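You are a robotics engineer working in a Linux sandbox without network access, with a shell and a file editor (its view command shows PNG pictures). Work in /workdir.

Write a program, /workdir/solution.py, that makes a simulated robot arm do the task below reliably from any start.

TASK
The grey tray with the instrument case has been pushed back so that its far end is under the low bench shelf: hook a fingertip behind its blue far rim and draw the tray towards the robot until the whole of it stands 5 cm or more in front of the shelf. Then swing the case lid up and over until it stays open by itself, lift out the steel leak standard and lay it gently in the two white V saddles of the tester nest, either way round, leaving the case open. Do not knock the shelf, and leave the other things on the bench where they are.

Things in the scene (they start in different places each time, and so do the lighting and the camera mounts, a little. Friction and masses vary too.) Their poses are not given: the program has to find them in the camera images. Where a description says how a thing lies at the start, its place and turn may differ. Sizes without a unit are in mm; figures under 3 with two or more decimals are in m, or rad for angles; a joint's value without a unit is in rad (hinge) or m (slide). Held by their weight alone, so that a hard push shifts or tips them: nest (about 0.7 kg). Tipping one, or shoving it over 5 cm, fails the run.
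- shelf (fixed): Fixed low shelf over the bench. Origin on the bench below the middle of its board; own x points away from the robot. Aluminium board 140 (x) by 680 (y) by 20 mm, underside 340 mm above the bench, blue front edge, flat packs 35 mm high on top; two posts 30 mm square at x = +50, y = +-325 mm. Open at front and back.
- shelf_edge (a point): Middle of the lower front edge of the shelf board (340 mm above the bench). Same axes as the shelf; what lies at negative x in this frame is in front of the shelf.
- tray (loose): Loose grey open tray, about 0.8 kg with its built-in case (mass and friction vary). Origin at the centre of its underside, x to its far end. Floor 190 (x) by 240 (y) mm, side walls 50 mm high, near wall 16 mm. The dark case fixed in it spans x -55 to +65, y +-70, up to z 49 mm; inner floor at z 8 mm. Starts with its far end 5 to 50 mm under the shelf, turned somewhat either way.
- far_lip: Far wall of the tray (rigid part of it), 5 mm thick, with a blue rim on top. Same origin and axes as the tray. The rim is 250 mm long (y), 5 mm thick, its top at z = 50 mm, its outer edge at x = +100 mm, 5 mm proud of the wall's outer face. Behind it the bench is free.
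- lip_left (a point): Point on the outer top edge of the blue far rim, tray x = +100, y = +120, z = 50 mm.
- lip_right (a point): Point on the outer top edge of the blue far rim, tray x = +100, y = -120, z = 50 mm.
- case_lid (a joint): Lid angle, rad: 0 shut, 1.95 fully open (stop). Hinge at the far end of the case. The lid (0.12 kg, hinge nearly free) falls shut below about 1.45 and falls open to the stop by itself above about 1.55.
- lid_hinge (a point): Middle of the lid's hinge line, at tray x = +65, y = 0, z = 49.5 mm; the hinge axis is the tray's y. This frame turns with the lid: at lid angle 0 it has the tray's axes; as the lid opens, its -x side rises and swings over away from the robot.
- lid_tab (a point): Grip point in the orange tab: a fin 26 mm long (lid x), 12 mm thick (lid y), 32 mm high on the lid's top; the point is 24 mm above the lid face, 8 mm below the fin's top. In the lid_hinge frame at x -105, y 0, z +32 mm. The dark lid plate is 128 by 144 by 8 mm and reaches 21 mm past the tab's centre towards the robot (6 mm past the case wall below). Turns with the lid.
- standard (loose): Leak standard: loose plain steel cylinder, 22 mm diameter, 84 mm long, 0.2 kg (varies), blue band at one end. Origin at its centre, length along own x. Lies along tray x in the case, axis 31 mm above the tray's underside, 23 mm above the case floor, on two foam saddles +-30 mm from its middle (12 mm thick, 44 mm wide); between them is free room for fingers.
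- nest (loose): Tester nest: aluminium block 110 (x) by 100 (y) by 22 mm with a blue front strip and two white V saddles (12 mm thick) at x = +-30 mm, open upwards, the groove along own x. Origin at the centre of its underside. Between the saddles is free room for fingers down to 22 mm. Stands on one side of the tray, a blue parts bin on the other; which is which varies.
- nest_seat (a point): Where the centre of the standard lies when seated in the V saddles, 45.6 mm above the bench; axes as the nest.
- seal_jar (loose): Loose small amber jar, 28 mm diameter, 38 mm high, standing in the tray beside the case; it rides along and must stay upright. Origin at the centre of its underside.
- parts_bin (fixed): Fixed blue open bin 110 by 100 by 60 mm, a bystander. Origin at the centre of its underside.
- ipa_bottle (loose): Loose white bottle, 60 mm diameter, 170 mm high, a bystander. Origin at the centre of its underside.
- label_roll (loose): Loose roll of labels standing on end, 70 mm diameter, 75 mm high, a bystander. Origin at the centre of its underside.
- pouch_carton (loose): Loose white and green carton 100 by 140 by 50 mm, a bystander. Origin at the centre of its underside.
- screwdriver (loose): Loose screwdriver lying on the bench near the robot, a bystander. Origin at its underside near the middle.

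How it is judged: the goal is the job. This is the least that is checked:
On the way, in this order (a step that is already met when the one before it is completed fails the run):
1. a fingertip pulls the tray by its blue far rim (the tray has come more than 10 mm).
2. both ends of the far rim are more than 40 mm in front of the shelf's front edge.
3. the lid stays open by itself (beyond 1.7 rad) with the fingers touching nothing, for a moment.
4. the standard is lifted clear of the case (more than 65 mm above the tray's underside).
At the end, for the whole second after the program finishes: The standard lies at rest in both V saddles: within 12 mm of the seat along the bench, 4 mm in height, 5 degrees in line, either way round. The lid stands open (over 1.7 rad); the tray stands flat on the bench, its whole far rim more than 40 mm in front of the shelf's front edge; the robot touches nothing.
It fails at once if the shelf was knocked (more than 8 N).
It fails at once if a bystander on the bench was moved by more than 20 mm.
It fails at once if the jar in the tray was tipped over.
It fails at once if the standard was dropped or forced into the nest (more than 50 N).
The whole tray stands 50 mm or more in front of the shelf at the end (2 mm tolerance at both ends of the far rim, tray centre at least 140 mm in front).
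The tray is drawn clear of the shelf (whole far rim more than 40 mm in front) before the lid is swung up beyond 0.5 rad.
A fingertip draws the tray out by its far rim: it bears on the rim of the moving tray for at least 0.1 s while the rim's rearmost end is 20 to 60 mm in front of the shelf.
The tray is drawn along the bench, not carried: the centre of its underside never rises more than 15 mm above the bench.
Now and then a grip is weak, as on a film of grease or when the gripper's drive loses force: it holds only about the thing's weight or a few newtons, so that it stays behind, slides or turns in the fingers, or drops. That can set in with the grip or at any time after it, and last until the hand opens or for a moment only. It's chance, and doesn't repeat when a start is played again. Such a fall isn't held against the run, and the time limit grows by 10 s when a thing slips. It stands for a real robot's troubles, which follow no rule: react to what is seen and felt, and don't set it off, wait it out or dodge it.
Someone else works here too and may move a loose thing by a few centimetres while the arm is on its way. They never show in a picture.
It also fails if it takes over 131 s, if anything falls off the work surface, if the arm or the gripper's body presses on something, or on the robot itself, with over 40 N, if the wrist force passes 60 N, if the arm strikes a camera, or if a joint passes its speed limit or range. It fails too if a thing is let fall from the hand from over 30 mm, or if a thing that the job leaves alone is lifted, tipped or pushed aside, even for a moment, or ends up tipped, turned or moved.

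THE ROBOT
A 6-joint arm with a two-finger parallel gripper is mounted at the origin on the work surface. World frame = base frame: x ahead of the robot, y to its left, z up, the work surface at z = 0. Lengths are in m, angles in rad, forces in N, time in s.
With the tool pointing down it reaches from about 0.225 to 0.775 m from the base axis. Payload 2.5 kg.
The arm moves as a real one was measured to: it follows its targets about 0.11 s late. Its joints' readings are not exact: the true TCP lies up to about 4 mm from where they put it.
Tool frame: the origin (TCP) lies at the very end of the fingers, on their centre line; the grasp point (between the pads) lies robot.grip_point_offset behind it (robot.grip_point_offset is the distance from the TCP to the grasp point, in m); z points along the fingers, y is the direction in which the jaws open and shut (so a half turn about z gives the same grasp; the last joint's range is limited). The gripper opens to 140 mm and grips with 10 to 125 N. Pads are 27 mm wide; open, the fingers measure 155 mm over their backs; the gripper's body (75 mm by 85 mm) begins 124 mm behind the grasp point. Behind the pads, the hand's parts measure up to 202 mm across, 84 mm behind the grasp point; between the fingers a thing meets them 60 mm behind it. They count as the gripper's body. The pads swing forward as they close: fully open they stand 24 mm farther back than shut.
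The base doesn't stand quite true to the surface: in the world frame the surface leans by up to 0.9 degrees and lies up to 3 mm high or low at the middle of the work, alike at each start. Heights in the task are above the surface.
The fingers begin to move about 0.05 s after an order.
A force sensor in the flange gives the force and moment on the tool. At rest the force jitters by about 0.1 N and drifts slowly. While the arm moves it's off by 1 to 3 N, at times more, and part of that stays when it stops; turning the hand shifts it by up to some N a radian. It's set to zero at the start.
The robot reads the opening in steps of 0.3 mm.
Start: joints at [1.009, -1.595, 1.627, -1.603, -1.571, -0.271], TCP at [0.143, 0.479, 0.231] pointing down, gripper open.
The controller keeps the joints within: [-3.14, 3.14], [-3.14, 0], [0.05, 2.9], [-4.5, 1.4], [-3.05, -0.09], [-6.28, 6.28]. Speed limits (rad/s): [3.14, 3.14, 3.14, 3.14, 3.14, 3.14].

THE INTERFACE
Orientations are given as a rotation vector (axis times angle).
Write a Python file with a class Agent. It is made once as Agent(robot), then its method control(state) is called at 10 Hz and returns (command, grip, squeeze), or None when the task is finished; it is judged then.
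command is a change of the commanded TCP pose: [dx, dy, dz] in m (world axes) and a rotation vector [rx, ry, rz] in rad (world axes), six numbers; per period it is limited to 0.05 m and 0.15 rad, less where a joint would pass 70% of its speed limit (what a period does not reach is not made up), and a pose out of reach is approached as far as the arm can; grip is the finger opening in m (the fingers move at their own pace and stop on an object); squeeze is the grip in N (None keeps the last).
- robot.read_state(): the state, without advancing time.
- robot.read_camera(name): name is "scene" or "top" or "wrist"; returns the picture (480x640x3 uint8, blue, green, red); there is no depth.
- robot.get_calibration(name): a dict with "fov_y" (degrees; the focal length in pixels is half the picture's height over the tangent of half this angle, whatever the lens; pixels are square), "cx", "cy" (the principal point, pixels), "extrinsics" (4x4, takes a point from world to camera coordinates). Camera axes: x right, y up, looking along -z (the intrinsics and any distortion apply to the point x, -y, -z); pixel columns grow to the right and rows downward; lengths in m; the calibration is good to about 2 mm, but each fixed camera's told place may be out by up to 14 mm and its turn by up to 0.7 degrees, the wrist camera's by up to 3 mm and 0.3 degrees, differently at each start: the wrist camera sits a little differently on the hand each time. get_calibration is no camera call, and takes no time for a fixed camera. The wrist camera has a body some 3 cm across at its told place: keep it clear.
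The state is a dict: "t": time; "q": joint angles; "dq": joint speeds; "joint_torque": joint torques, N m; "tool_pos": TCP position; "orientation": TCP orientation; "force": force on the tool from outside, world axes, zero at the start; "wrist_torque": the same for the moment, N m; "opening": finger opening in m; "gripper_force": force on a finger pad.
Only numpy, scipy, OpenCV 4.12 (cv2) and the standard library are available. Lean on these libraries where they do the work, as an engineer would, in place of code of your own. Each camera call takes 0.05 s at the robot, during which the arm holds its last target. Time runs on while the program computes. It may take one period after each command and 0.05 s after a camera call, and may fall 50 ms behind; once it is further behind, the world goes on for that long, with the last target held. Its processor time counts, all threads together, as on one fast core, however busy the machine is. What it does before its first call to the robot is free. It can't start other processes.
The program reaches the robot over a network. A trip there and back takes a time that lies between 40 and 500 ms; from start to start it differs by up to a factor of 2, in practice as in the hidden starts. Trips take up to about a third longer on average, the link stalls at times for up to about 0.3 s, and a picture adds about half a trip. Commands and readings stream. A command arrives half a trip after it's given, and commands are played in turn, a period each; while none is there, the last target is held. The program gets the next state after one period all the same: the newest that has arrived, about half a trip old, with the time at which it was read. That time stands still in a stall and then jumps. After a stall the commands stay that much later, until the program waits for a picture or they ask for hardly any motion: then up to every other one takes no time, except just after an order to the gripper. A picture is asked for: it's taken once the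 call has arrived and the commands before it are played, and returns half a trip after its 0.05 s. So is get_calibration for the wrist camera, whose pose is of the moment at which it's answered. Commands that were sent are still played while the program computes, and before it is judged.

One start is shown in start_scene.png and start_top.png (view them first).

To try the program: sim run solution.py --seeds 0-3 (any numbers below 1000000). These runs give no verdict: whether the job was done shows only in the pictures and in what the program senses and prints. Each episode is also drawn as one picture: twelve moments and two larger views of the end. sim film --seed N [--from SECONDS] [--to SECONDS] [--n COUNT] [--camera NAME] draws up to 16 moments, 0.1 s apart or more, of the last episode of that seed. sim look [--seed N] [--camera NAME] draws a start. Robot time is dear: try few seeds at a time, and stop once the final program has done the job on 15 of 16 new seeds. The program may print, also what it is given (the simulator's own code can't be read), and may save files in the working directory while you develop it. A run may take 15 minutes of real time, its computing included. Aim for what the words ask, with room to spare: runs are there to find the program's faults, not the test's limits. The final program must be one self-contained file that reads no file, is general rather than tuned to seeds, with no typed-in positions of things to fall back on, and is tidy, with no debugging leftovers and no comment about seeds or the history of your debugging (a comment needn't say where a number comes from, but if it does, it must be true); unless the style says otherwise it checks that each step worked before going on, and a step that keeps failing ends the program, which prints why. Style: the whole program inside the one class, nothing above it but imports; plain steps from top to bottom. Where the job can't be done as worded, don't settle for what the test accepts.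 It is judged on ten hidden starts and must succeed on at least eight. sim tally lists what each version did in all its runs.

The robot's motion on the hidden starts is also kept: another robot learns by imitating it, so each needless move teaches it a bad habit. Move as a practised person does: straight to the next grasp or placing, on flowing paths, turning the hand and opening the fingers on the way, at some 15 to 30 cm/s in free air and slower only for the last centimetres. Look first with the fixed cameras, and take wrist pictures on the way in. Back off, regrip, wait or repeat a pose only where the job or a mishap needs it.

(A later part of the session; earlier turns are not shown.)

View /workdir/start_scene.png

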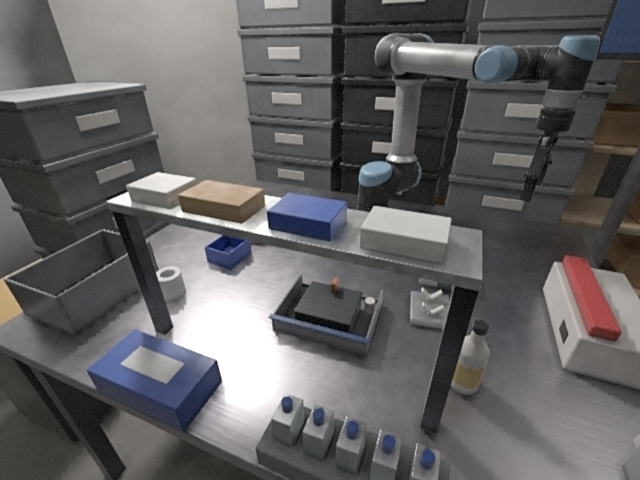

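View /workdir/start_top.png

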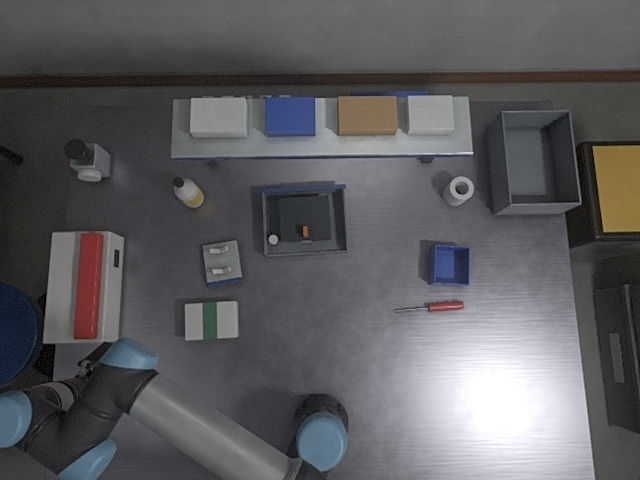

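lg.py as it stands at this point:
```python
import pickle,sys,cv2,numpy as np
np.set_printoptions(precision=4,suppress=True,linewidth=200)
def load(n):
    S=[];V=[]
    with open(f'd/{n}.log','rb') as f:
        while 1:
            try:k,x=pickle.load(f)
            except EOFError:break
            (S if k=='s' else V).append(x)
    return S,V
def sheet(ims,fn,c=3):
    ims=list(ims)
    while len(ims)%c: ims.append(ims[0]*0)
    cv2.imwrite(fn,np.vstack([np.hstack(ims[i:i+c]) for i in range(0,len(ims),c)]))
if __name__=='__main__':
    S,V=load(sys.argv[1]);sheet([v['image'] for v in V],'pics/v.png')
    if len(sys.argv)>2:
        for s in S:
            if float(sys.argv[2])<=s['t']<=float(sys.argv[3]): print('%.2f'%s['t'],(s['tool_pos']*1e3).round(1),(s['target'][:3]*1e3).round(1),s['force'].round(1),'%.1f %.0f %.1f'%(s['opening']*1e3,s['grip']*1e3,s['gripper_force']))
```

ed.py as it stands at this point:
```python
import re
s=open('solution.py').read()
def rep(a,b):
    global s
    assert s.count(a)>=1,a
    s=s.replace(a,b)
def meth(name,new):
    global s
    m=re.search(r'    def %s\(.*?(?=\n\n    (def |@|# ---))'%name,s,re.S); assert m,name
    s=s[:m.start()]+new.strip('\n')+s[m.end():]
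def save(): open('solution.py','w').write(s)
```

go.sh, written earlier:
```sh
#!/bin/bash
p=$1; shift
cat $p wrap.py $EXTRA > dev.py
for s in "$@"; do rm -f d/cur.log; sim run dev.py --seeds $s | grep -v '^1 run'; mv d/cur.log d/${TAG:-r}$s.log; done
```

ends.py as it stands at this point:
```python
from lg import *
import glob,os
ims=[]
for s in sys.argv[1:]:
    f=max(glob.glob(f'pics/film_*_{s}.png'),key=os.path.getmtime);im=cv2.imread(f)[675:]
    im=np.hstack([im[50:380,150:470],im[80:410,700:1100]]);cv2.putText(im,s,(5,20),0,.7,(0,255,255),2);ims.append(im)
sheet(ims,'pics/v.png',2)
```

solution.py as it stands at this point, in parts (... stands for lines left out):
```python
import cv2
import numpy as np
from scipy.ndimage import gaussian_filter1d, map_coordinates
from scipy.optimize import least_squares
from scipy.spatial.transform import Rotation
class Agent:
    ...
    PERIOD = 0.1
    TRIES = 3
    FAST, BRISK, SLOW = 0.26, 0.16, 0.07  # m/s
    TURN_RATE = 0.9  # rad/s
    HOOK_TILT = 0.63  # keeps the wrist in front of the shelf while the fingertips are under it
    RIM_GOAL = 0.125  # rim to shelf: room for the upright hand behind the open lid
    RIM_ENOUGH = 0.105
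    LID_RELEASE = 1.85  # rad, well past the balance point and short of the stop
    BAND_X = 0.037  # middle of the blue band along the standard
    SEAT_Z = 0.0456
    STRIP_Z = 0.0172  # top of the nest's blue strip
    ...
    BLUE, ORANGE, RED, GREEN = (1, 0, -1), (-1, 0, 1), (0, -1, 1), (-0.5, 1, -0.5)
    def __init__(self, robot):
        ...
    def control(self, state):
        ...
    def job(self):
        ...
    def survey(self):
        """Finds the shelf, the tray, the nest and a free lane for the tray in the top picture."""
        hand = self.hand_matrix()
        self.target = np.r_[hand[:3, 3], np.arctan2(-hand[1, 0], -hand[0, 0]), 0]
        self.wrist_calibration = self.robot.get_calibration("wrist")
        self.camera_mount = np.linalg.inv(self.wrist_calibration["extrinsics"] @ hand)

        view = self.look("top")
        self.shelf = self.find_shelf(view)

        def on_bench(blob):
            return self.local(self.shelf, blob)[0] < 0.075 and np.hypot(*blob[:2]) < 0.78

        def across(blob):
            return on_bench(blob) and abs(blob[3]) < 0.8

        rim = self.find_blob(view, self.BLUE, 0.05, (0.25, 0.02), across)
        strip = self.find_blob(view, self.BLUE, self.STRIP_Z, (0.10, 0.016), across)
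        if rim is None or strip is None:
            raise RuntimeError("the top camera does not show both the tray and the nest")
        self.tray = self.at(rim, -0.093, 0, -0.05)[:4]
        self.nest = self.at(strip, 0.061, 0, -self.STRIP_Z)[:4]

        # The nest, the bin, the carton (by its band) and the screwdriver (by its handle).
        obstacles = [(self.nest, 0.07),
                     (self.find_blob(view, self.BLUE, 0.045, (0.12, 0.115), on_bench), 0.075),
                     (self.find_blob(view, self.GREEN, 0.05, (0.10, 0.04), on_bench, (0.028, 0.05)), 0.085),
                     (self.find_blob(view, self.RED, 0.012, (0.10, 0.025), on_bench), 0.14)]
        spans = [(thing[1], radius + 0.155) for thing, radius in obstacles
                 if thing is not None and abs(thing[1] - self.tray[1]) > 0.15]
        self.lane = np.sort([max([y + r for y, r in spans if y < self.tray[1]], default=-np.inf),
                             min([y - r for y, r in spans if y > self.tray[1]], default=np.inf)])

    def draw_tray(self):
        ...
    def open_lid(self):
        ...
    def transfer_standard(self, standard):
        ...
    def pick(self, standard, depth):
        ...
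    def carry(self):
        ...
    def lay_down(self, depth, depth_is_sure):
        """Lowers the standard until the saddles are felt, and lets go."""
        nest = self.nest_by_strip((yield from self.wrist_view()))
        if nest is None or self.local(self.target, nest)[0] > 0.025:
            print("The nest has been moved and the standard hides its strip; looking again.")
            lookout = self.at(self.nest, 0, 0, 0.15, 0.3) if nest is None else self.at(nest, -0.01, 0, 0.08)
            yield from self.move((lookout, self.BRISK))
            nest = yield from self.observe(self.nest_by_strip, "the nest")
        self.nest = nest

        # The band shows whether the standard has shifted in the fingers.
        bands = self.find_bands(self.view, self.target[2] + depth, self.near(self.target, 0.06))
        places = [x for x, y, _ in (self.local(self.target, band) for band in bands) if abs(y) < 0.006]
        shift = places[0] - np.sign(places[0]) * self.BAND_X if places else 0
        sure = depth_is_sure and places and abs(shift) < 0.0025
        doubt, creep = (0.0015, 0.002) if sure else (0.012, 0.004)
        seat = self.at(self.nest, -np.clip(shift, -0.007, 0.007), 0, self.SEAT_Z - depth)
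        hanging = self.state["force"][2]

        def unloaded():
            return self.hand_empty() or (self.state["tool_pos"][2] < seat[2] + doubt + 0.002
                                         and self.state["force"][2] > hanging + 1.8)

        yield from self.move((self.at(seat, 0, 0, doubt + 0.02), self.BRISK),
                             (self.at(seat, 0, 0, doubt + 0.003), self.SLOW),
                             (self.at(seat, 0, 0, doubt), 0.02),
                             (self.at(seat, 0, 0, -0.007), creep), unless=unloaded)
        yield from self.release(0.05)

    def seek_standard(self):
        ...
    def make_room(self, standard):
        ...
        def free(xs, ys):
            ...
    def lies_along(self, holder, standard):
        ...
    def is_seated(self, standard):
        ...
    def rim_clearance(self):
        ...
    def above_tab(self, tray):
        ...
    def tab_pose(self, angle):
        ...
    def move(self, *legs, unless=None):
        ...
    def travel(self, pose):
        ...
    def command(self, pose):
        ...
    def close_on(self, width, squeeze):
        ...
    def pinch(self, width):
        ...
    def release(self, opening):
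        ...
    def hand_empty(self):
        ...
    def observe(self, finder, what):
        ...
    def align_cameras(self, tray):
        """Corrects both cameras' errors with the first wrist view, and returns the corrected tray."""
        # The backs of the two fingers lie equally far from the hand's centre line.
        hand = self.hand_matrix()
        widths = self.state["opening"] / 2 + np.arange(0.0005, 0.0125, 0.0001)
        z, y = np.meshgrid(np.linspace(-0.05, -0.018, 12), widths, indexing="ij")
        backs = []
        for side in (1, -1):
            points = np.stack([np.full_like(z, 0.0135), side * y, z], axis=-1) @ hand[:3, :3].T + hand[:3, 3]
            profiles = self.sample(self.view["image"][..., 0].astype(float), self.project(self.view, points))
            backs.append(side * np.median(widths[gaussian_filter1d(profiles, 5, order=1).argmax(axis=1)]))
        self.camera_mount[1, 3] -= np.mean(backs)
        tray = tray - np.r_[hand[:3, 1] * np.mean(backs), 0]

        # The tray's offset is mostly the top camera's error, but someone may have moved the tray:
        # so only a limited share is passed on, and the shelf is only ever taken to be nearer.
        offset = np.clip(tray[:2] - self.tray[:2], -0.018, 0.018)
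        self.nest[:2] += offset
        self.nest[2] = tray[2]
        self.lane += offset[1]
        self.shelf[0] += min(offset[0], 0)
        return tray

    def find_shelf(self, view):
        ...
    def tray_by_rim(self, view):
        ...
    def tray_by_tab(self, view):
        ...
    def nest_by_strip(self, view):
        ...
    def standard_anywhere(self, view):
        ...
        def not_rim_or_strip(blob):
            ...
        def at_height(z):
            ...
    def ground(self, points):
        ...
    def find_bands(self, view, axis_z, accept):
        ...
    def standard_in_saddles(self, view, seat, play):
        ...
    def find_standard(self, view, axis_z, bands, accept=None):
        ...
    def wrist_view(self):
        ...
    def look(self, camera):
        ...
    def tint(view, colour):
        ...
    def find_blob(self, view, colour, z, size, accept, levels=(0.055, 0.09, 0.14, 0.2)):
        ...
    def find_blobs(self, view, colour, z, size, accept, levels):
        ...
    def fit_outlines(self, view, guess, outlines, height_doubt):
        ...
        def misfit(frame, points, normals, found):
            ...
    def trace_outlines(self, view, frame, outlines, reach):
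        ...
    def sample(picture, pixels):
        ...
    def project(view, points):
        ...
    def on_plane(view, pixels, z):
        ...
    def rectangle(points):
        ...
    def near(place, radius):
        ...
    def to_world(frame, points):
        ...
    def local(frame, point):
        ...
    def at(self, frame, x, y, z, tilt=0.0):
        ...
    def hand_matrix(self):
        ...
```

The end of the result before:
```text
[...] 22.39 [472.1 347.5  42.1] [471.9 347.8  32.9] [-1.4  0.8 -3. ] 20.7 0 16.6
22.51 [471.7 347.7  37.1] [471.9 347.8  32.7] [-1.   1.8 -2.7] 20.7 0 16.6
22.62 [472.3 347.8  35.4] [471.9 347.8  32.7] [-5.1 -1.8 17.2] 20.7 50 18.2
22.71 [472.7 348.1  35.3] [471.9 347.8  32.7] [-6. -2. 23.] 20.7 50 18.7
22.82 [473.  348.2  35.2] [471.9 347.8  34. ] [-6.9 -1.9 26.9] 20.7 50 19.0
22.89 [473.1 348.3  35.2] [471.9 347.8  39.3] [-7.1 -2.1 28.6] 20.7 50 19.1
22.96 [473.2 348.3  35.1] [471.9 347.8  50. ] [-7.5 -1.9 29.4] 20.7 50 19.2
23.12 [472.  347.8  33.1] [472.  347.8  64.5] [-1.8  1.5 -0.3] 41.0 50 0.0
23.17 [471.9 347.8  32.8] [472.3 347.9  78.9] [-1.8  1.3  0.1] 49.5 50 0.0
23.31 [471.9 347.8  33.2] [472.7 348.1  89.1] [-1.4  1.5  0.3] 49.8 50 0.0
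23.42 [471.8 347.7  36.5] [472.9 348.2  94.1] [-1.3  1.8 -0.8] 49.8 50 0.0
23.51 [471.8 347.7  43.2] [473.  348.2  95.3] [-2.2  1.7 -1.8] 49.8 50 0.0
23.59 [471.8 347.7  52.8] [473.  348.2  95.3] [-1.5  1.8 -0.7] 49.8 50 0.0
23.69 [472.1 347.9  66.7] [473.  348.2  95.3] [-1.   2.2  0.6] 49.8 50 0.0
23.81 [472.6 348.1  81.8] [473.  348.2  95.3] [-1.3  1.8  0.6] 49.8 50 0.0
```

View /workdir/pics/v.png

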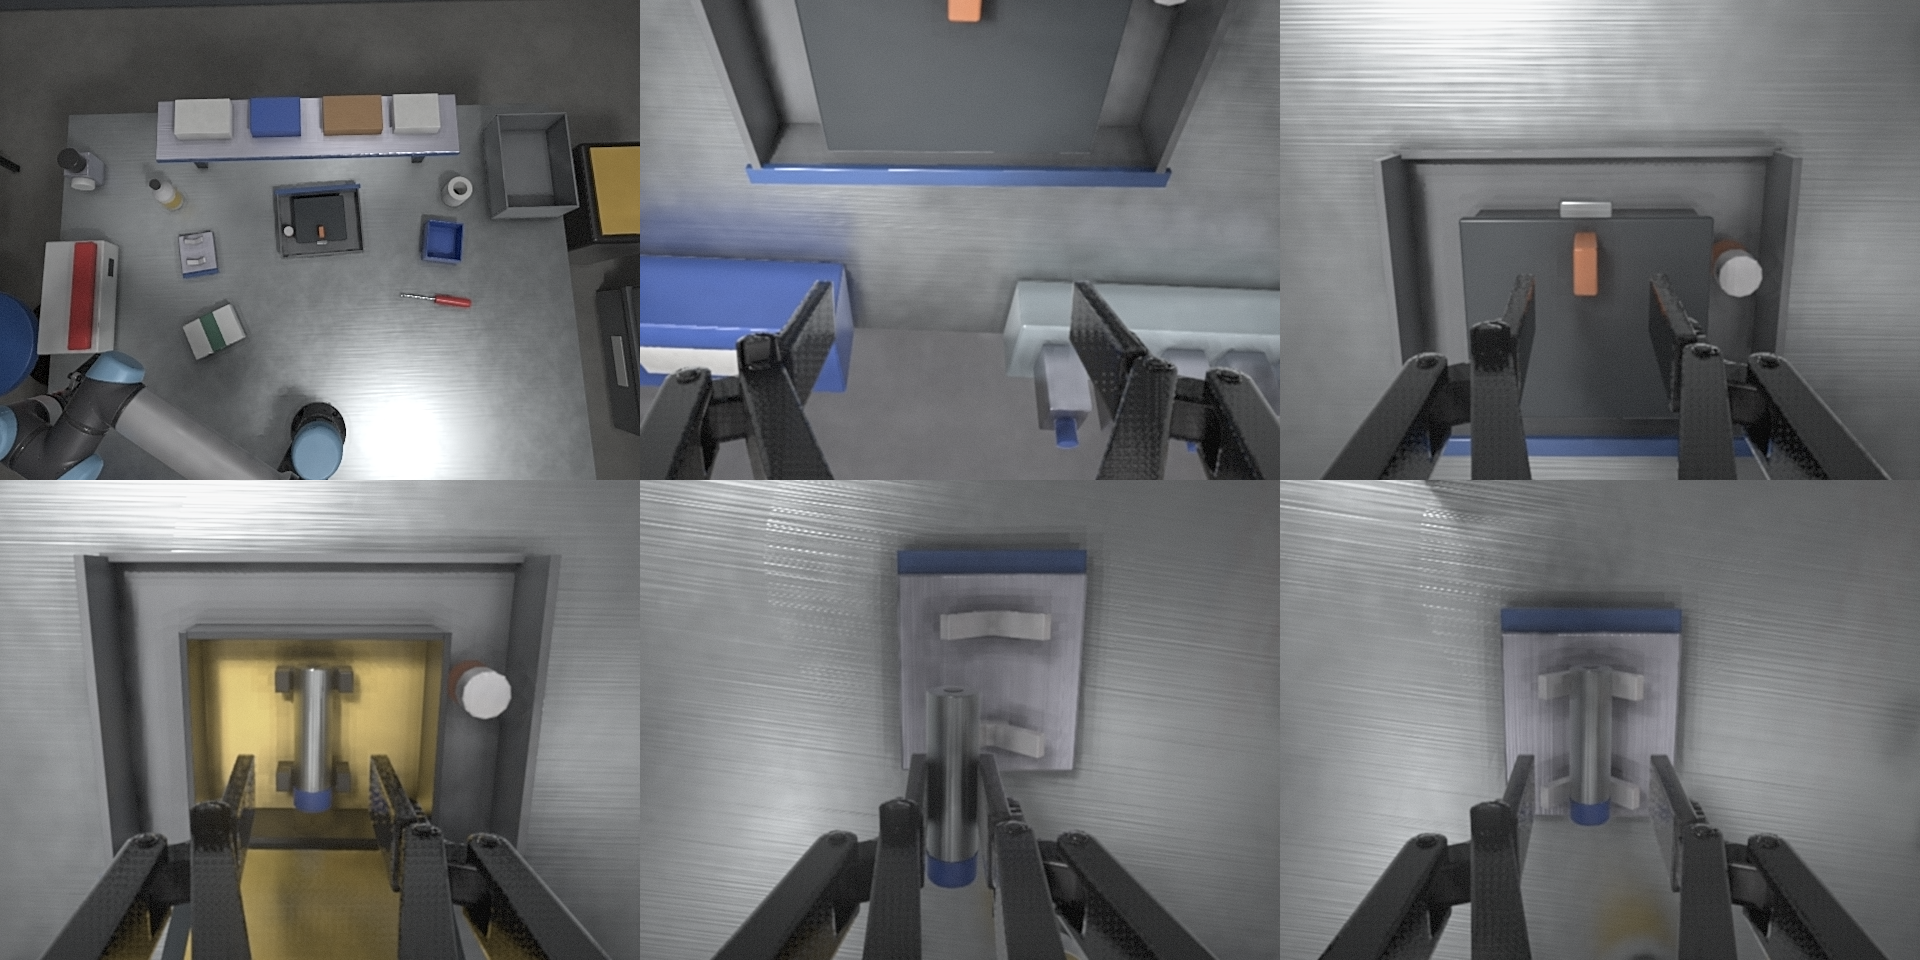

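```bash
cd /workdir; cat > g8.py <<'E'
from lg import *
from solution import *
A=Agent(None)
for n in 'r5 r6 r9 r10 r11 r101 r102 r302 p0'.split():
    S,V=load(n);v=V[1];p=v['target'];R=Rotation.from_euler('ZY',[p[3],np.pi-p[4]]).as_matrix()
    A.tray=A.at(p,-.06,0,-.145)[:4];t=A.tray_by_rim(v)
    A.nest=np.r_[V[-1]['target'][:2],t[2],V[-1]['target'][3]];ne=A.nest_by_strip(V[-1])
    s=[x for x in S if x['t']>V[-2]['t']];f0=s[0]['force'][2]
    c=next(x for x in s if x['force'][2]>f0+2 and x['tool_pos'][2]<.04);touch=c['tool_pos'][2]-(ne[2]+.0336)
    im=v['image'][...,0].astype(float);ys=.05+np.arange(.0005,.0125,.0001);out=[]
    for sg in(1,-1):
        z,y=np.meshgrid(np.linspace(-.05,-.018,12),ys,indexing='ij')
        b=np.median(ys[gaussian_filter1d(A.sample(im,A.project(v,np.stack([0*z+.0135,sg*y,z],-1)@R.T+p[:3])),5,order=1).argmax(1)])
        xs=np.arange(.007,.02,.0001);y,x=np.meshgrid(b-np.linspace(.0015,.0045,6),xs,indexing='ij')
        e=xs[gaussian_filter1d(A.sample(im,A.project(v,np.stack([x,sg*y,0*x-.011],-1)@R.T+p[:3])),5,order=1).argmax(1)]
        out+=[b,np.median(e)]
    print(n,'touch %.1f tray %.1f nest %.1f'%(touch*1e3,1e3*(t[2]-.0125*t[1]),1e3*(ne[2]-.0125*ne[1])),(np.array(out)*1e3).round(1))
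E
python3 g8.py
```

```text
r5 touch -3.2 tray -8.0 nest -5.6 [56.4 15.5 58.  15.9]
r6 touch -0.6 tray -4.2 nest -4.6 [56.2 12.7 57.1 12.3]
r9 touch -0.1 tray -5.6 nest -4.6 [55.3 13.3 55.8 13.2]
r10 touch 1.1 tray -6.3 nest -7.6 [52.  12.4 59.  12. ]
r11 touch 0.4 tray -5.6 nest -6.7 [54.5 11.6 55.6 11.6]
r101 touch -0.5 tray -4.6 nest -4.0 [54.7 12.1 56.6 11.6]
r102 touch -0.8 tray -9.3 nest -8.5 [56.2 15.5 59.4 15.3]
r302 touch 3.1 tray -4.4 nest -5.6 [52.9 10.5 55.3 10.6]
p0 touch 12.0 tray -4.2 nest -3.4 [52.7 11.9 56.3 11.4]
```

```bash
cd /workdir; cat > e11.py <<'E'
from ed import *
import ed
a=ed.s.index("        # The backs of the two fingers");b=ed.s.index("        # The tray's offset is mostly")
ed.s=ed.s[:a]+'''        hand = self.hand_matrix()
        picture = self.view["image"][..., 0].astype(float)
        steps = np.arange(-0.006, 0.006, 0.0001)

        def edge_offset(start, end, outward):
            """How far outside its due place, in the tool frame, a dark finger's edge is seen."""
            points = np.linspace(start, end, 10)[:, None] + steps[:, None] * outward
            profiles = self.sample(picture, self.project(self.view, points @ hand[:3, :3].T + hand[:3, 3]))
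            return np.median(steps[gaussian_filter1d(profiles, 5, order=1).argmax(axis=1)])

        # The fingers' tips and backs show how the wrist camera sits on the hand.
        error = np.zeros(3)
        for side in (1, -1):
            y = side * (self.state["opening"] / 2 + 0.0065)
            y += side * edge_offset((0.0135, y, -0.05), (0.0135, y, -0.018), (0, side, 0))
            x = edge_offset((0.0135, y - side * 0.0045, -0.011), (0.0135, y - side * 0.0015, -0.011), (1, 0, 0))
            error += x / 2, y / 2, 0
        self.camera_mount[:3, 3] -= error
        tray = tray - np.r_[hand[:3, :3] @ error, 0]

'''+ed.s[b:]
rep("(0.0015, 0.002) if","(0.003, 0.0025) if")
a=ed.s.index('        hanging = self.state');b=ed.s.index("        yield from self.move((self.at(seat, 0, 0, doubt + 0.02)")
ed.s=ed.s[:a]+'''        forces = []

        def unloaded():
            forces.append(self.state["force"][2])
            close = self.state["tool_pos"][2] < seat[2] + doubt + 0.002
            return self.hand_empty() or (close and forces[-1] > np.median(forces[-15:]) + 2)

'''+ed.s[b:]
save()
E
python3 e11.py; awk 'length>112' solution.py; ./go.sh solution.py 302 300 5 | grep -v drawn; for n in 302 300 5; do python3 lg.py r$n 20 40 | tail -26 | head -20; echo; done
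```

```text
seed 302: ran (31.14 s, 0.11 s of it while the program computed)
  peaks (forces smoothed over 0.04 s; joint_speed as a share of its limit): {'wrist_N': 13.34, 'joint_speed': 0.57}; upsets: ['nest was moved 35 mm at 2.5 s']
  printed:
    shelf [ 0.6685 -0.2036  0.35    0.0048] tray [ 0.5913 -0.0267  0.      0.0505] nest [0.5144 0.3233 0.     0.1347] lane [-0.1035  0.0304]
    4.6 tray_by_rim [ 0.5823 -0.0212 -0.0046  0.0375] prior [ 0.5913 -0.0267  0.      0.0505]
    9.9 tray_by_tab [ 0.4301 -0.0233 -0.0062  0.0072] prior [ 0.4314 -0.0207 -0.0062  0.0048]
    seated? [-0.1116 -0.3392  0.031 ] -0.15 nest [ 0.5032  0.33   -0.0062  0.1347]
    The standard slipped; taking it up again.
    nest [ 0.4676  0.3473 -0.0009  0.1354] moved [-0.0356  0.0173  0.0054  0.0007]
    seated? [-0.0006 -0.      0.0456] -0.017 nest [ 0.4681  0.3478 -0.0012  0.1357]
    Done: the tray stands 121 mm in front of the shelf, and the standard lies 0.6 mm from the middle of its seat.
seed 300: ran (25.57 s, 0.07 s of it while the program computed)
  peaks (forces smoothed over 0.04 s; joint_speed as a share of its limit): {'wrist_N': 3.13, 'joint_speed': 0.6}; upsets: ['nest was moved 15 mm at 2.2 s']
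  printed:
    shelf [ 0.6231  0.0142  0.35   -0.0037] tray [0.5555 0.0507 0.     0.0427] nest [ 0.427   0.3116  0.     -0.0536] lane [-0.0772  0.0744]
    4.2 tray_by_rim [ 0.5596  0.0538 -0.0044  0.0321] prior [0.5555 0.0507 0.     0.0427]
    9.5 tray_by_tab [ 0.3967  0.0515 -0.0051 -0.0069] prior [ 0.3983  0.0545 -0.0051 -0.0037]
    nest [ 0.4162  0.3056 -0.0012 -0.061 ] moved [-0.014  -0.0093  0.0039 -0.0074]
    seated? [-0.0007 -0.      0.0456] -0.005 nest [ 0.4162  0.3058 -0.0005 -0.0681]
    Done: the tray stands 123 mm in front of the shelf, and the standard lies 0.7 mm from the middle of its seat.
seed 5: ran (27.82 s, 0.06 s of it while the program computed)
  peaks (forces smoothed over 0.04 s; joint_speed as a share of its limit): {'wrist_N': 9.15, 'joint_speed': 0.6}
  printed:
    shelf [ 0.615   0.077   0.35   -0.0117] tray [ 0.5349  0.0674  0.     -0.1162] nest [ 0.4946 -0.3339  0.     -0.3091] lane [-0.1089  0.0236]
    4.6 tray_by_rim [ 0.537   0.0715 -0.0071 -0.1202] prior [ 0.5349  0.0674  0.     -0.1162]
    9.9 tray_by_tab [ 0.3882  0.03   -0.0058 -0.0138] prior [ 0.3899  0.0284 -0.0058 -0.0117]
    nest [ 0.5005 -0.336  -0.0099 -0.3081] moved [ 0.0019 -0.0068 -0.0041  0.0009]
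    seated? [-0.0007  0.0005  0.0456] -0.01 nest [ 0.5004 -0.3359 -0.0097 -0.3151]
    Done: the tray stands 124 mm in front of the shelf, and the standard lies 0.9 mm from the middle of its seat.
26.66 [467.3 347.2  35.3] [467.6 347.3  34. ] [-1.4  1.  -3.1] 21.0 0 17.3
26.73 [467.4 347.2  35. ] [467.6 347.3  33.8] [-2.   0.9 -2.3] 21.0 0 17.3
26.86 [467.4 347.2  34.6] [467.6 347.3  33.5] [-1.9  1.3 -2.3] 21.0 0 17.3
26.95 [467.4 347.2  34.4] [467.6 347.3  33.3] [-1.8  0.9 -1.8] 21.0 0 17.3
27.02 [467.4 347.2  34.2] [467.6 347.3  33. ] [-1.8  1.1 -1.7] 21.0 0 17.3
27.07 [467.4 347.2  34.1] [467.6 347.3  32.8] [-1.6  1.1 -2.1] 21.0 0 17.3
27.23 [467.4 347.2  33.7] [467.6 347.3  32.5] [-1.8  1.2 -2.2] 21.0 0 17.3
27.36 [467.4 347.2  33.4] [467.6 347.3  32.3] [-1.7  0.9 -2.2] 21.0 0 17.3
27.45 [467.4 347.2  33.2] [467.6 347.3  32. ] [-2.   1.  -2.2] 21.0 0 17.3
27.53 [467.4 347.2  32.9] [467.6 347.3  31.8] [-1.7  0.8 -2.2] 21.0 0 17.3
27.65 [467.4 347.2  32.7] [467.6 347.3  31.5] [-1.6  1.4 -2.4] 21.0 0 17.3
27.73 [467.4 347.2  32.4] [467.6 347.3  31.3] [-1.4  1.4 -2.3] 21.0 0 17.4
27.84 [467.5 347.1  32.3] [467.6 347.3  31. ] [-1.7 -0.1 -0.8] 21.0 0 17.5
27.93 [467.5 347.1  32.1] [467.6 347.3  31. ] [-2.  -0.6  0.5] 21.0 50 17.6
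28.02 [467.6 347.1  31.9] [467.6 347.3  31. ] [-1.5 -0.9  0. ] 21.0 50 17.6
28.14 [467.6 347.1  31.7] [467.6 347.3  32.4] [-1.8 -0.5  1.7] 21.0 50 17.7
28.26 [467.7 347.1  31.5] [467.6 347.3  37.7] [-3.  -0.7  4.4] 21.0 50 17.9
28.34 [467.8 347.2  31.5] [467.6 347.3  48.4] [-3. -1.  6.] 21.0 50 18.1
28.45 [467.6 347.3  31.1] [467.6 347.3  62.9] [-1.8  1.  -0.3] 43.4 50 0.0
28.53 [467.6 347.3  31. ] [467.6 347.2  77.3] [-1.4  1.3  0.2] 49.8 50 0.0

21.21 [415.6 305.6  39.2] [415.7 305.6  34.5] [ 0.3  1.2 -1. ] 21.0 0 17.4
21.29 [415.5 305.5  36.9] [415.7 305.6  34.2] [ 0.9  1.5 -1.2] 21.0 0 17.4
21.39 [415.5 305.5  35.5] [415.7 305.6  34. ] [ 0.8  1.3 -1. ] 21.0 0 17.4
21.50 [415.6 305.6  34.9] [415.7 305.6  33.7] [ 0.5  1.6 -0.9] 21.0 0 17.4
21.59 [415.6 305.6  34.6] [415.7 305.6  33.5] [ 1.   2.1 -0.8] 21.0 0 17.4
21.70 [415.6 305.6  34.3] [415.7 305.6  33.2] [ 1.1  1.5 -1. ] 21.0 0 17.4
21.77 [415.6 305.6  34.1] [415.7 305.6  33. ] [ 1.3  2.1 -0.6] 21.0 0 17.4
21.88 [415.6 305.6  33.8] [415.7 305.6  32.7] [ 0.7  1.4 -1. ] 21.0 0 17.4
22.01 [415.6 305.6  33.5] [415.7 305.6  32.5] [ 0.7  1.9 -1.1] 21.0 0 17.4
22.07 [415.6 305.6  33.4] [415.7 305.6  32.2] [ 0.9  1.9 -0.7] 21.0 0 17.4
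22.21 [415.6 305.6  33.1] [415.7 305.6  32. ] [ 0.7  1.2 -0.6] 21.0 0 17.4
22.27 [415.6 305.6  32.9] [415.7 305.6  31.7] [ 1.   1.4 -0.5] 21.0 0 17.4
22.40 [415.6 305.6  32.6] [415.7 305.6  31.5] [0.6 0.8 0.3] 21.0 0 17.5
22.51 [415.6 305.5  32.4] [415.7 305.6  31.5] [ 0.4 -0.5  1.8] 21.0 50 17.6
22.58 [415.7 305.4  32.3] [415.7 305.6  31.5] [ 0.3 -1.1  2.5] 21.0 50 17.7
22.71 [415.8 305.4  32. ] [415.7 305.6  32.8] [ 0.4 -1.5  2.6] 21.0 50 17.7
22.80 [415.8 305.4  31.8] [415.7 305.6  38.1] [ 0.8 -1.6  2.5] 21.0 50 17.7
22.88 [415.7 305.5  31.6] [415.7 305.6  48.8] [0.4 0.3 0.6] 26.8 50 0.0
22.88 [415.7 305.5  31.6] [415.7 305.6  63.4] [0.4 0.3 0.6] 26.8 50 0.0
23.09 [415.6 305.6  31.7] [415.7 305.5  77.9] [0.4 0.5 0.8] 49.8 50 0.0

23.32 [ 500.  -335.7   24.5] [ 500.1 -335.8   23.3] [-1.3 -2.6 -1.9] 21.0 0 17.4
23.38 [ 500.  -335.7   24.4] [ 500.1 -335.8   23.1] [-1.4 -2.8 -1.1] 21.0 0 17.4
23.48 [ 500.  -335.7   24.2] [ 500.1 -335.8   22.8] [-1.6 -2.7 -1. ] 21.0 0 17.4
23.62 [ 500.  -335.7   23.8] [ 500.1 -335.8   22.6] [-1.2 -2.9 -1.6] 21.0 0 17.4
23.72 [ 500.  -335.7   23.6] [ 500.1 -335.8   22.3] [-1.6 -3.2 -1.5] 21.0 0 17.4
23.82 [ 500.  -335.7   23.3] [ 500.1 -335.8   22.1] [-1.4 -3.  -1.3] 21.0 0 17.4
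23.92 [ 500.  -335.7   23.1] [ 500.1 -335.8   21.8] [-1.2 -3.1 -1.2] 21.0 0 17.4
24.02 [ 500.  -335.7   22.8] [ 500.1 -335.8   21.6] [-1.3 -3.5 -1.3] 21.0 0 17.4
24.10 [ 500.  -335.7   22.6] [ 500.1 -335.8   21.3] [-1.6 -3.6 -1.6] 21.0 0 17.4
24.19 [ 500.  -335.8   22.4] [ 500.1 -335.8   21.1] [-1.5 -3.8 -1. ] 21.0 0 17.4
24.28 [ 500.  -335.8   22.2] [ 500.1 -335.8   20.8] [-1.6 -3.9 -0.3] 21.0 0 17.5
24.32 [ 500.  -335.9   22.2] [ 500.1 -335.8   20.6] [-1.8 -4.2 -0.2] 21.0 0 17.5
24.50 [ 500.  -336.1   21.9] [ 500.1 -335.8   20.6] [-2.4 -4.6  1.1] 21.0 50 17.6
24.62 [ 500.  -336.2   21.6] [ 500.1 -335.8   20.6] [-2.  -5.1  1.1] 21.0 50 17.6
24.69 [ 500.1 -336.2   21.5] [ 500.1 -335.8   21.9] [-2.2 -4.8  2.1] 21.0 50 17.7
24.79 [ 500.1 -336.2   21.4] [ 500.1 -335.8   27.2] [-3.2 -3.9  5.3] 21.0 50 18.0
24.89 [ 500.1 -336.2   21.3] [ 500.1 -335.8   37.9] [-4.  -2.8  8.3] 21.0 50 18.2
25.01 [ 500.1 -335.9   20.8] [ 500.1 -335.8   52.6] [-1.5 -3.1  0.1] 34.9 50 0.0
25.10 [ 500.1 -335.8   20.6] [ 500.1 -335.9   68. ] [-1.3 -3.5  0.2] 49.8 50 0.0
25.21 [ 500.  -335.8   20.9] [ 500.1 -336.    81.1] [-0.7 -3.6 -0.1] 49.8 50 0.0
```

```bash
cd /workdir; sim run solution.py --seeds 400-407 | grep -v 'drawn\|printed'
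```

```text
seed 400: ran (27.08 s, 0.07 s of it while the program computed)
  peaks (forces smoothed over 0.04 s; joint_speed as a share of its limit): {'wrist_N': 6.04, 'joint_speed': 0.59}
    Done: the tray stands 123 mm in front of the shelf, and the standard lies 1.2 mm from the middle of its seat.
seed 401: ran (27.93 s, 0.06 s of it while the program computed)
  peaks (forces smoothed over 0.04 s; joint_speed as a share of its limit): {'wrist_N': 6.34, 'joint_speed': 0.58}; upsets: ['nest was moved 19 mm at 20.7 s']
    Done: the tray stands 124 mm in front of the shelf, and the standard lies 0.6 mm from the middle of its seat.
seed 402: ran (25.42 s, 0.07 s of it while the program computed)
  peaks (forces smoothed over 0.04 s; joint_speed as a share of its limit): {'wrist_N': 3.49, 'joint_speed': 0.62}; upsets: ['nest was moved 20 mm at 18.7 s']
    Done: the tray stands 124 mm in front of the shelf, and the standard lies 0.8 mm from the middle of its seat.
seed 403: ran (32.41 s, 0.12 s of it while the program computed)
  peaks (forces smoothed over 0.04 s; joint_speed as a share of its limit): {'wrist_N': 12.81, 'joint_speed': 0.58}; upsets: ['nest was moved 28 mm at 2.6 s']
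    The standard slipped; taking it up again.
    Done: the tray stands 125 mm in front of the shelf, and the standard lies 0.8 mm from the middle of its seat.
seed 404: ran (26.23 s, 0.07 s of it while the program computed)
  peaks (forces smoothed over 0.04 s; joint_speed as a share of its limit): {'wrist_N': 3.67, 'joint_speed': 0.59}; upsets: ['nest was moved 27 mm at 19.0 s']
    Done: the tray stands 126 mm in front of the shelf, and the standard lies 0.9 mm from the middle of its seat.
seed 405: ran (27.07 s, 0.07 s of it while the program computed)
  peaks (forces smoothed over 0.04 s; joint_speed as a share of its limit): {'wrist_N': 12.32, 'joint_speed': 0.59}
    Done: the tray stands 126 mm in front of the shelf, and the standard lies 0.5 mm from the middle of its seat.
seed 406: ran (28.72 s, 0.06 s of it while the program computed)
  peaks (forces smoothed over 0.04 s; joint_speed as a share of its limit): {'wrist_N': 17.1, 'joint_speed': 0.56}
    Done: the tray stands 122 mm in front of the shelf, and the standard lies 0.8 mm from the middle of its seat.
seed 407: ran (28.12 s, 0.07 s of it while the program computed)
  peaks (forces smoothed over 0.04 s; joint_speed as a share of its limit): {'wrist_N': 14.55, 'joint_speed': 0.56}
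    Done: the tray stands 125 mm in front of the shelf, and the standard lies 0.8 mm from the middle of its seat.
8 run
```

```bash
cd /workdir; sim run solution.py --seeds 408-415 | grep -v 'drawn\|printed'; sim tally; sed -i "s/'pics\/v.png',2/'pics\/v.png',3/" ends.py; python3 ends.py $(seq 400 415); grep -n 'print(' solution.py; sed -n 178,275p solution.py
```

View /workdir/pics/v.png

```text
seed 408: ran (25.77 s, 0.06 s of it while the program computed)
  peaks (forces smoothed over 0.04 s; joint_speed as a share of its limit): {'wrist_N': 3.41, 'joint_speed': 0.59}; upsets: ['nest was moved 26 mm at 17.0 s']
    Done: the tray stands 121 mm in front of the shelf, and the standard lies 0.3 mm from the middle of its seat.
seed 409: ran (26.92 s, 0.07 s of it while the program computed)
  peaks (forces smoothed over 0.04 s; joint_speed as a share of its limit): {'wrist_N': 12.99, 'joint_speed': 0.6}
    Done: the tray stands 125 mm in front of the shelf, and the standard lies 3.7 mm from the middle of its seat.
seed 410: ran (27.83 s, 0.06 s of it while the program computed)
  peaks (forces smoothed over 0.04 s; joint_speed as a share of its limit): {'wrist_N': 4.89, 'joint_speed': 0.57}
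    Done: the tray stands 119 mm in front of the shelf, and the standard lies 0.6 mm from the middle of its seat.
seed 411: ran (26.82 s, 0.07 s of it while the program computed)
  peaks (forces smoothed over 0.04 s; joint_speed as a share of its limit): {'wrist_N': 12.04, 'joint_speed': 0.61}; upsets: ['nest was moved 29 mm at 19.6 s']
    Done: the tray stands 123 mm in front of the shelf, and the standard lies 1.5 mm from the middle of its seat.
seed 412: ran (29.55 s, 0.06 s of it while the program computed)
  peaks (forces smoothed over 0.04 s; joint_speed as a share of its limit): {'wrist_N': 11.01, 'joint_speed': 0.6}
    Done: the tray stands 122 mm in front of the shelf, and the standard lies 1.8 mm from the middle of its seat.
seed 413: ran (27.28 s, 0.07 s of it while the program computed)
  peaks (forces smoothed over 0.04 s; joint_speed as a share of its limit): {'wrist_N': 3.3, 'joint_speed': 0.58}; upsets: ['nest was moved 29 mm at 2.7 s']
    Done: the tray stands 122 mm in front of the shelf, and the standard lies 3.0 mm from the middle of its seat.
seed 414: ran (25.82 s, 0.07 s of it while the program computed)
  peaks (forces smoothed over 0.04 s; joint_speed as a share of its limit): {'wrist_N': 8.65, 'joint_speed': 0.6}
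    Done: the tray stands 122 mm in front of the shelf, and the standard lies 1.1 mm from the middle of its seat.
seed 415: ran (25.86 s, 0.06 s of it while the program computed)
  peaks (forces smoothed over 0.04 s; joint_speed as a share of its limit): {'wrist_N': 11.04, 'joint_speed': 0.59}
    Done: the tray stands 123 mm in front of the shelf, and the standard lies 1.6 mm from the middle of its seat.
8 run
versions 1-10: 27 runs
version 11, dev.py: 1 runs, on seeds 0; peak wrist force 4 N, highest fall 1 mm, largest shift of a thing to be left alone 0 mm
version 12, solution.py: 4 runs, on seeds 100-103; peak wrist force 26 N, highest fall 0 mm, largest shift of a thing to be left alone 0 mm
version 13, dev.py: 1 runs, on seeds 102; peak wrist force 25 N, highest fall 0 mm, largest shift of a thing to be left alone 0 mm
version 14, dev.py: 1 runs, on seeds 102; peak wrist force 12 N, highest fall 0 mm, largest shift of a thing to be left alone 0 mm
version 15, dev.py: 1 runs, on seeds 102; peak wrist force 12 N, highest fall 0 mm, largest shift of a thing to be left alone 0 mm
version 16, dev.py: 1 runs, on seeds 0; peak wrist force 4 N, highest fall 2 mm, largest shift of a thing to be left alone 0 mm
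version 17, dev.py: 2 runs, on seeds 101-102; peak wrist force 18 N, highest fall 0 mm, largest shift of a thing to be left alone 0 mm
version 18, solution.py: 8 runs, on seeds 200-207; peak wrist force 10 N, highest fall 0 mm, largest shift of a thing to be left alone 0 mm
version 19, solution.py: 8 runs, on seeds 300-307; peak wrist force 42 N, highest fall 0 mm, largest shift of a thing to be left alone 0 mm
version 20, dev.py: 1 runs, on seeds 302; peak wrist force 31 N, highest fall 0 mm, largest shift of a thing to be left alone 0 mm
version 21, dev.py: 3 runs, on seeds 5,300,302; peak wrist force 13 N, highest fall 0 mm, largest shift of a thing to be left alone 0 mm
version 22, solution.py as it stands: 16 runs, on seeds 400-415; peak wrist force 17 N, highest fall 0 mm, largest shift of a thing to be left alone 0 mm
47:            print(f"Stopped: {reason}.")
58:        print(f"Done: the tray stands {1000 * self.rim_clearance():.0f} mm in front of the shelf, "
122:            print("The tray is not clear of the shelf yet.")
149:            print("The lid slipped from the fingers.")
166:            print("The standard slipped; taking it up again.")
189:            print("The nest has been moved and the standard hides its strip; looking again.")
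        side = np.sign(self.local(self.tray, self.nest)[1])
        legs = [(lifted, self.BRISK)]
        if side * self.local(self.tray, lifted)[1] < 0.08:
            legs.append((self.at(self.tray, 0.015, 0.11 * side, 0.11), self.FAST))
        legs.append((self.at(self.nest, 0, 0, 0.095), self.FAST))
        return (yield from self.move(*legs, unless=self.hand_empty))

    def lay_down(self, depth, depth_is_sure):
        """Lowers the standard until the saddles are felt, and lets go."""
        nest = self.nest_by_strip((yield from self.wrist_view()))
        if nest is None or self.local(self.target, nest)[0] > 0.025:
            print("The nest has been moved and the standard hides its strip; looking again.")
            lookout = self.at(self.nest, 0, 0, 0.15, 0.3) if nest is None else self.at(nest, -0.01, 0, 0.08)
            yield from self.move((lookout, self.BRISK))
            nest = yield from self.observe(self.nest_by_strip, "the nest")
        self.nest = nest

        # The band shows whether the standard has shifted in the fingers.
        bands = self.find_bands(self.view, self.target[2] + depth, self.near(self.target, 0.06))
        places = [x for x, y, _ in (self.local(self.target, band) for band in bands) if abs(y) < 0.006]
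        shift = places[0] - np.sign(places[0]) * self.BAND_X if places else 0
        sure = depth_is_sure and places and abs(shift) < 0.0025
        doubt, creep = (0.003, 0.0025) if sure else (0.012, 0.004)
        seat = self.at(self.nest, -np.clip(shift, -0.007, 0.007), 0, self.SEAT_Z - depth)
        forces = []

        def unloaded():
            forces.append(self.state["force"][2])
            close = self.state["tool_pos"][2] < seat[2] + doubt + 0.002
            return self.hand_empty() or (close and forces[-1] > np.median(forces[-15:]) + 2)

        yield from self.move((self.at(seat, 0, 0, doubt + 0.02), self.BRISK),
                             (self.at(seat, 0, 0, doubt + 0.003), self.SLOW),
                             (self.at(seat, 0, 0, doubt), 0.02),
                             (self.at(seat, 0, 0, -0.007), creep), unless=unloaded)
        yield from self.release(0.05)

    def seek_standard(self):
        """Lifts the open hand and finds where the standard has come to rest."""
        self.grip = 0.05
        place = np.r_[self.state["tool_pos"][:2], self.tray[2], self.target[3]]
        for height in (0.10, 0.22):
            yield from self.travel(self.at(place, 0, 0, height))
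            view = yield from self.wrist_view()
            standard = self.standard_anywhere(view)
            if standard is not None:
                break
        else:
            raise RuntimeError("the standard has slipped out of sight")

        for _ in range(2 * self.TRIES):
            if self.lies_along(self.tray, standard) or self.lies_along(self.nest, standard):
                return standard
            yield from self.travel(np.r_[standard[:2], self.tray[2] + 0.10, standard[3], 0])
            before, standard = standard, (yield from self.observe(self.standard_anywhere, "the standard"))
            if self.near(before, 0.004)(standard):
                return standard
        raise RuntimeError("the standard does not come to rest")

    def make_room(self, standard):
        """If a fallen standard lies against a wall, takes it by its ends and sets it down clear."""
        def free(xs, ys):
            points = [(x, y, 0) for x in np.linspace(*xs, 8) for y in np.linspace(*ys, 8)]
            return self.ground(self.to_world(standard, points)) < standard[2] - 0.004

        sides = [side for side in (1, -1) if free((-0.015, 0.015), (0.012 * side, 0.028 * side))]
        if not sides or self.local(self.shelf, standard)[0] > -0.08:
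            raise RuntimeError("the standard has fallen where the fingers cannot reach it")
        if len(sides) == 1:
            side = sides[0]
            if not all(free((0.044 * end, 0.062 * end), (-0.005 * side, 0.022 * side)) for end in (1, -1)):
                raise RuntimeError("the standard has fallen into a corner")
            # Turned so that the camera is on the free side; this wide open, the pads stand 8 mm back.
            grasp = self.at(standard, 0, 0.007 * side, -0.013) - [0, 0, 0, side * np.pi / 2, 0]
            self.grip = 0.105
            yield from self.move((self.at(grasp, 0, 0, 0.07), self.BRISK), (grasp, self.SLOW))
            if (yield from self.close_on(0.084, squeeze=20)):
                yield from self.move((self.at(grasp, -0.014, 0, 0.004), self.SLOW),
                                     (self.at(grasp, -0.028, 0, 0.001), self.SLOW))
            yield from self.release(0.105)
            yield from self.travel(self.at(standard, 0, 0.028 * side, 0.09))
            standard = yield from self.observe(self.standard_anywhere, "the standard")
            if not free((-0.015, 0.015), (-0.028, 0.028)):
                raise RuntimeError("the standard does not come away from the wall")
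        self.grip = 0.036
        return standard

    def lies_along(self, holder, standard):
        """Whether the standard lies in the saddles of the tray's case or of the nest."""
        x, y, _ = self.local(holder, standard)
        return abs(x) < 0.02 and abs(y) < 0.005 and abs(standard[3] - holder[3]) < 0.08

    def is_seated(self, standard):
        return self.lies_along(self.nest, standard) and abs(self.local(self.nest, standard)[0]) < 0.009

    def rim_clearance(self):
        """How far the rearmost end of the rim stands in front of the shelf."""
        ends = [self.at(self.tray, 0.1, y, 0) for y in (-0.125, 0.125)]
```

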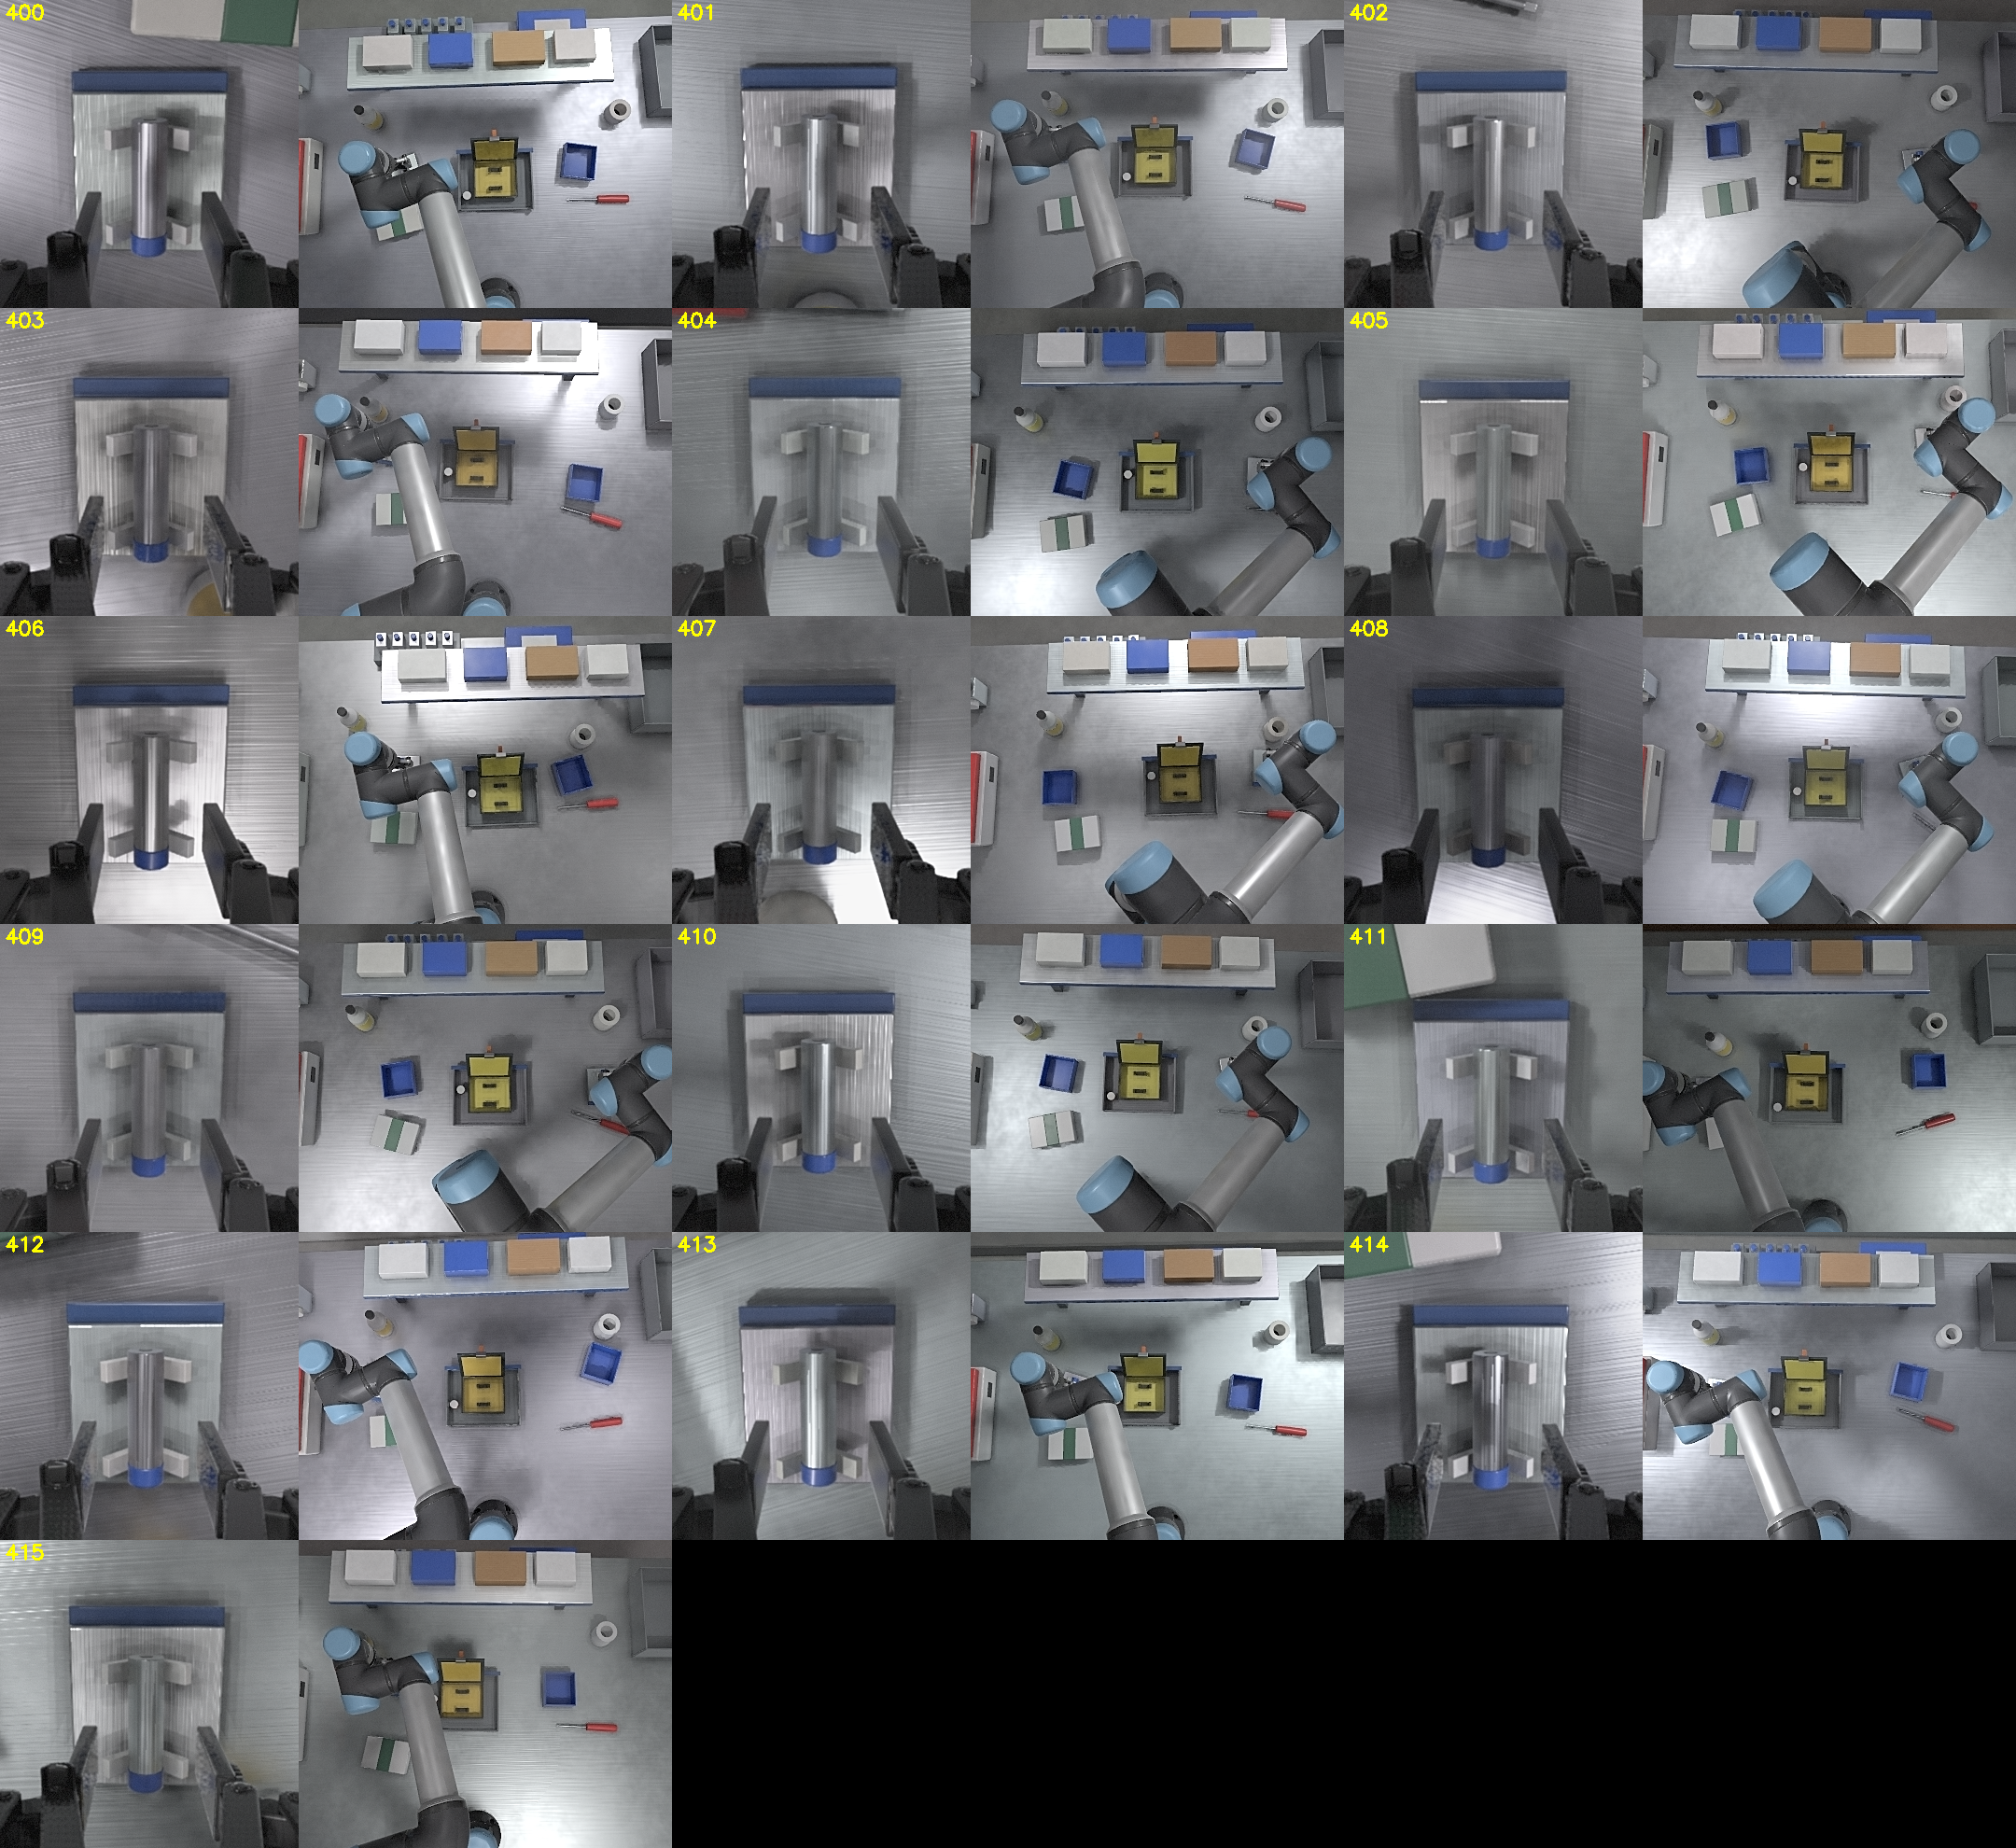

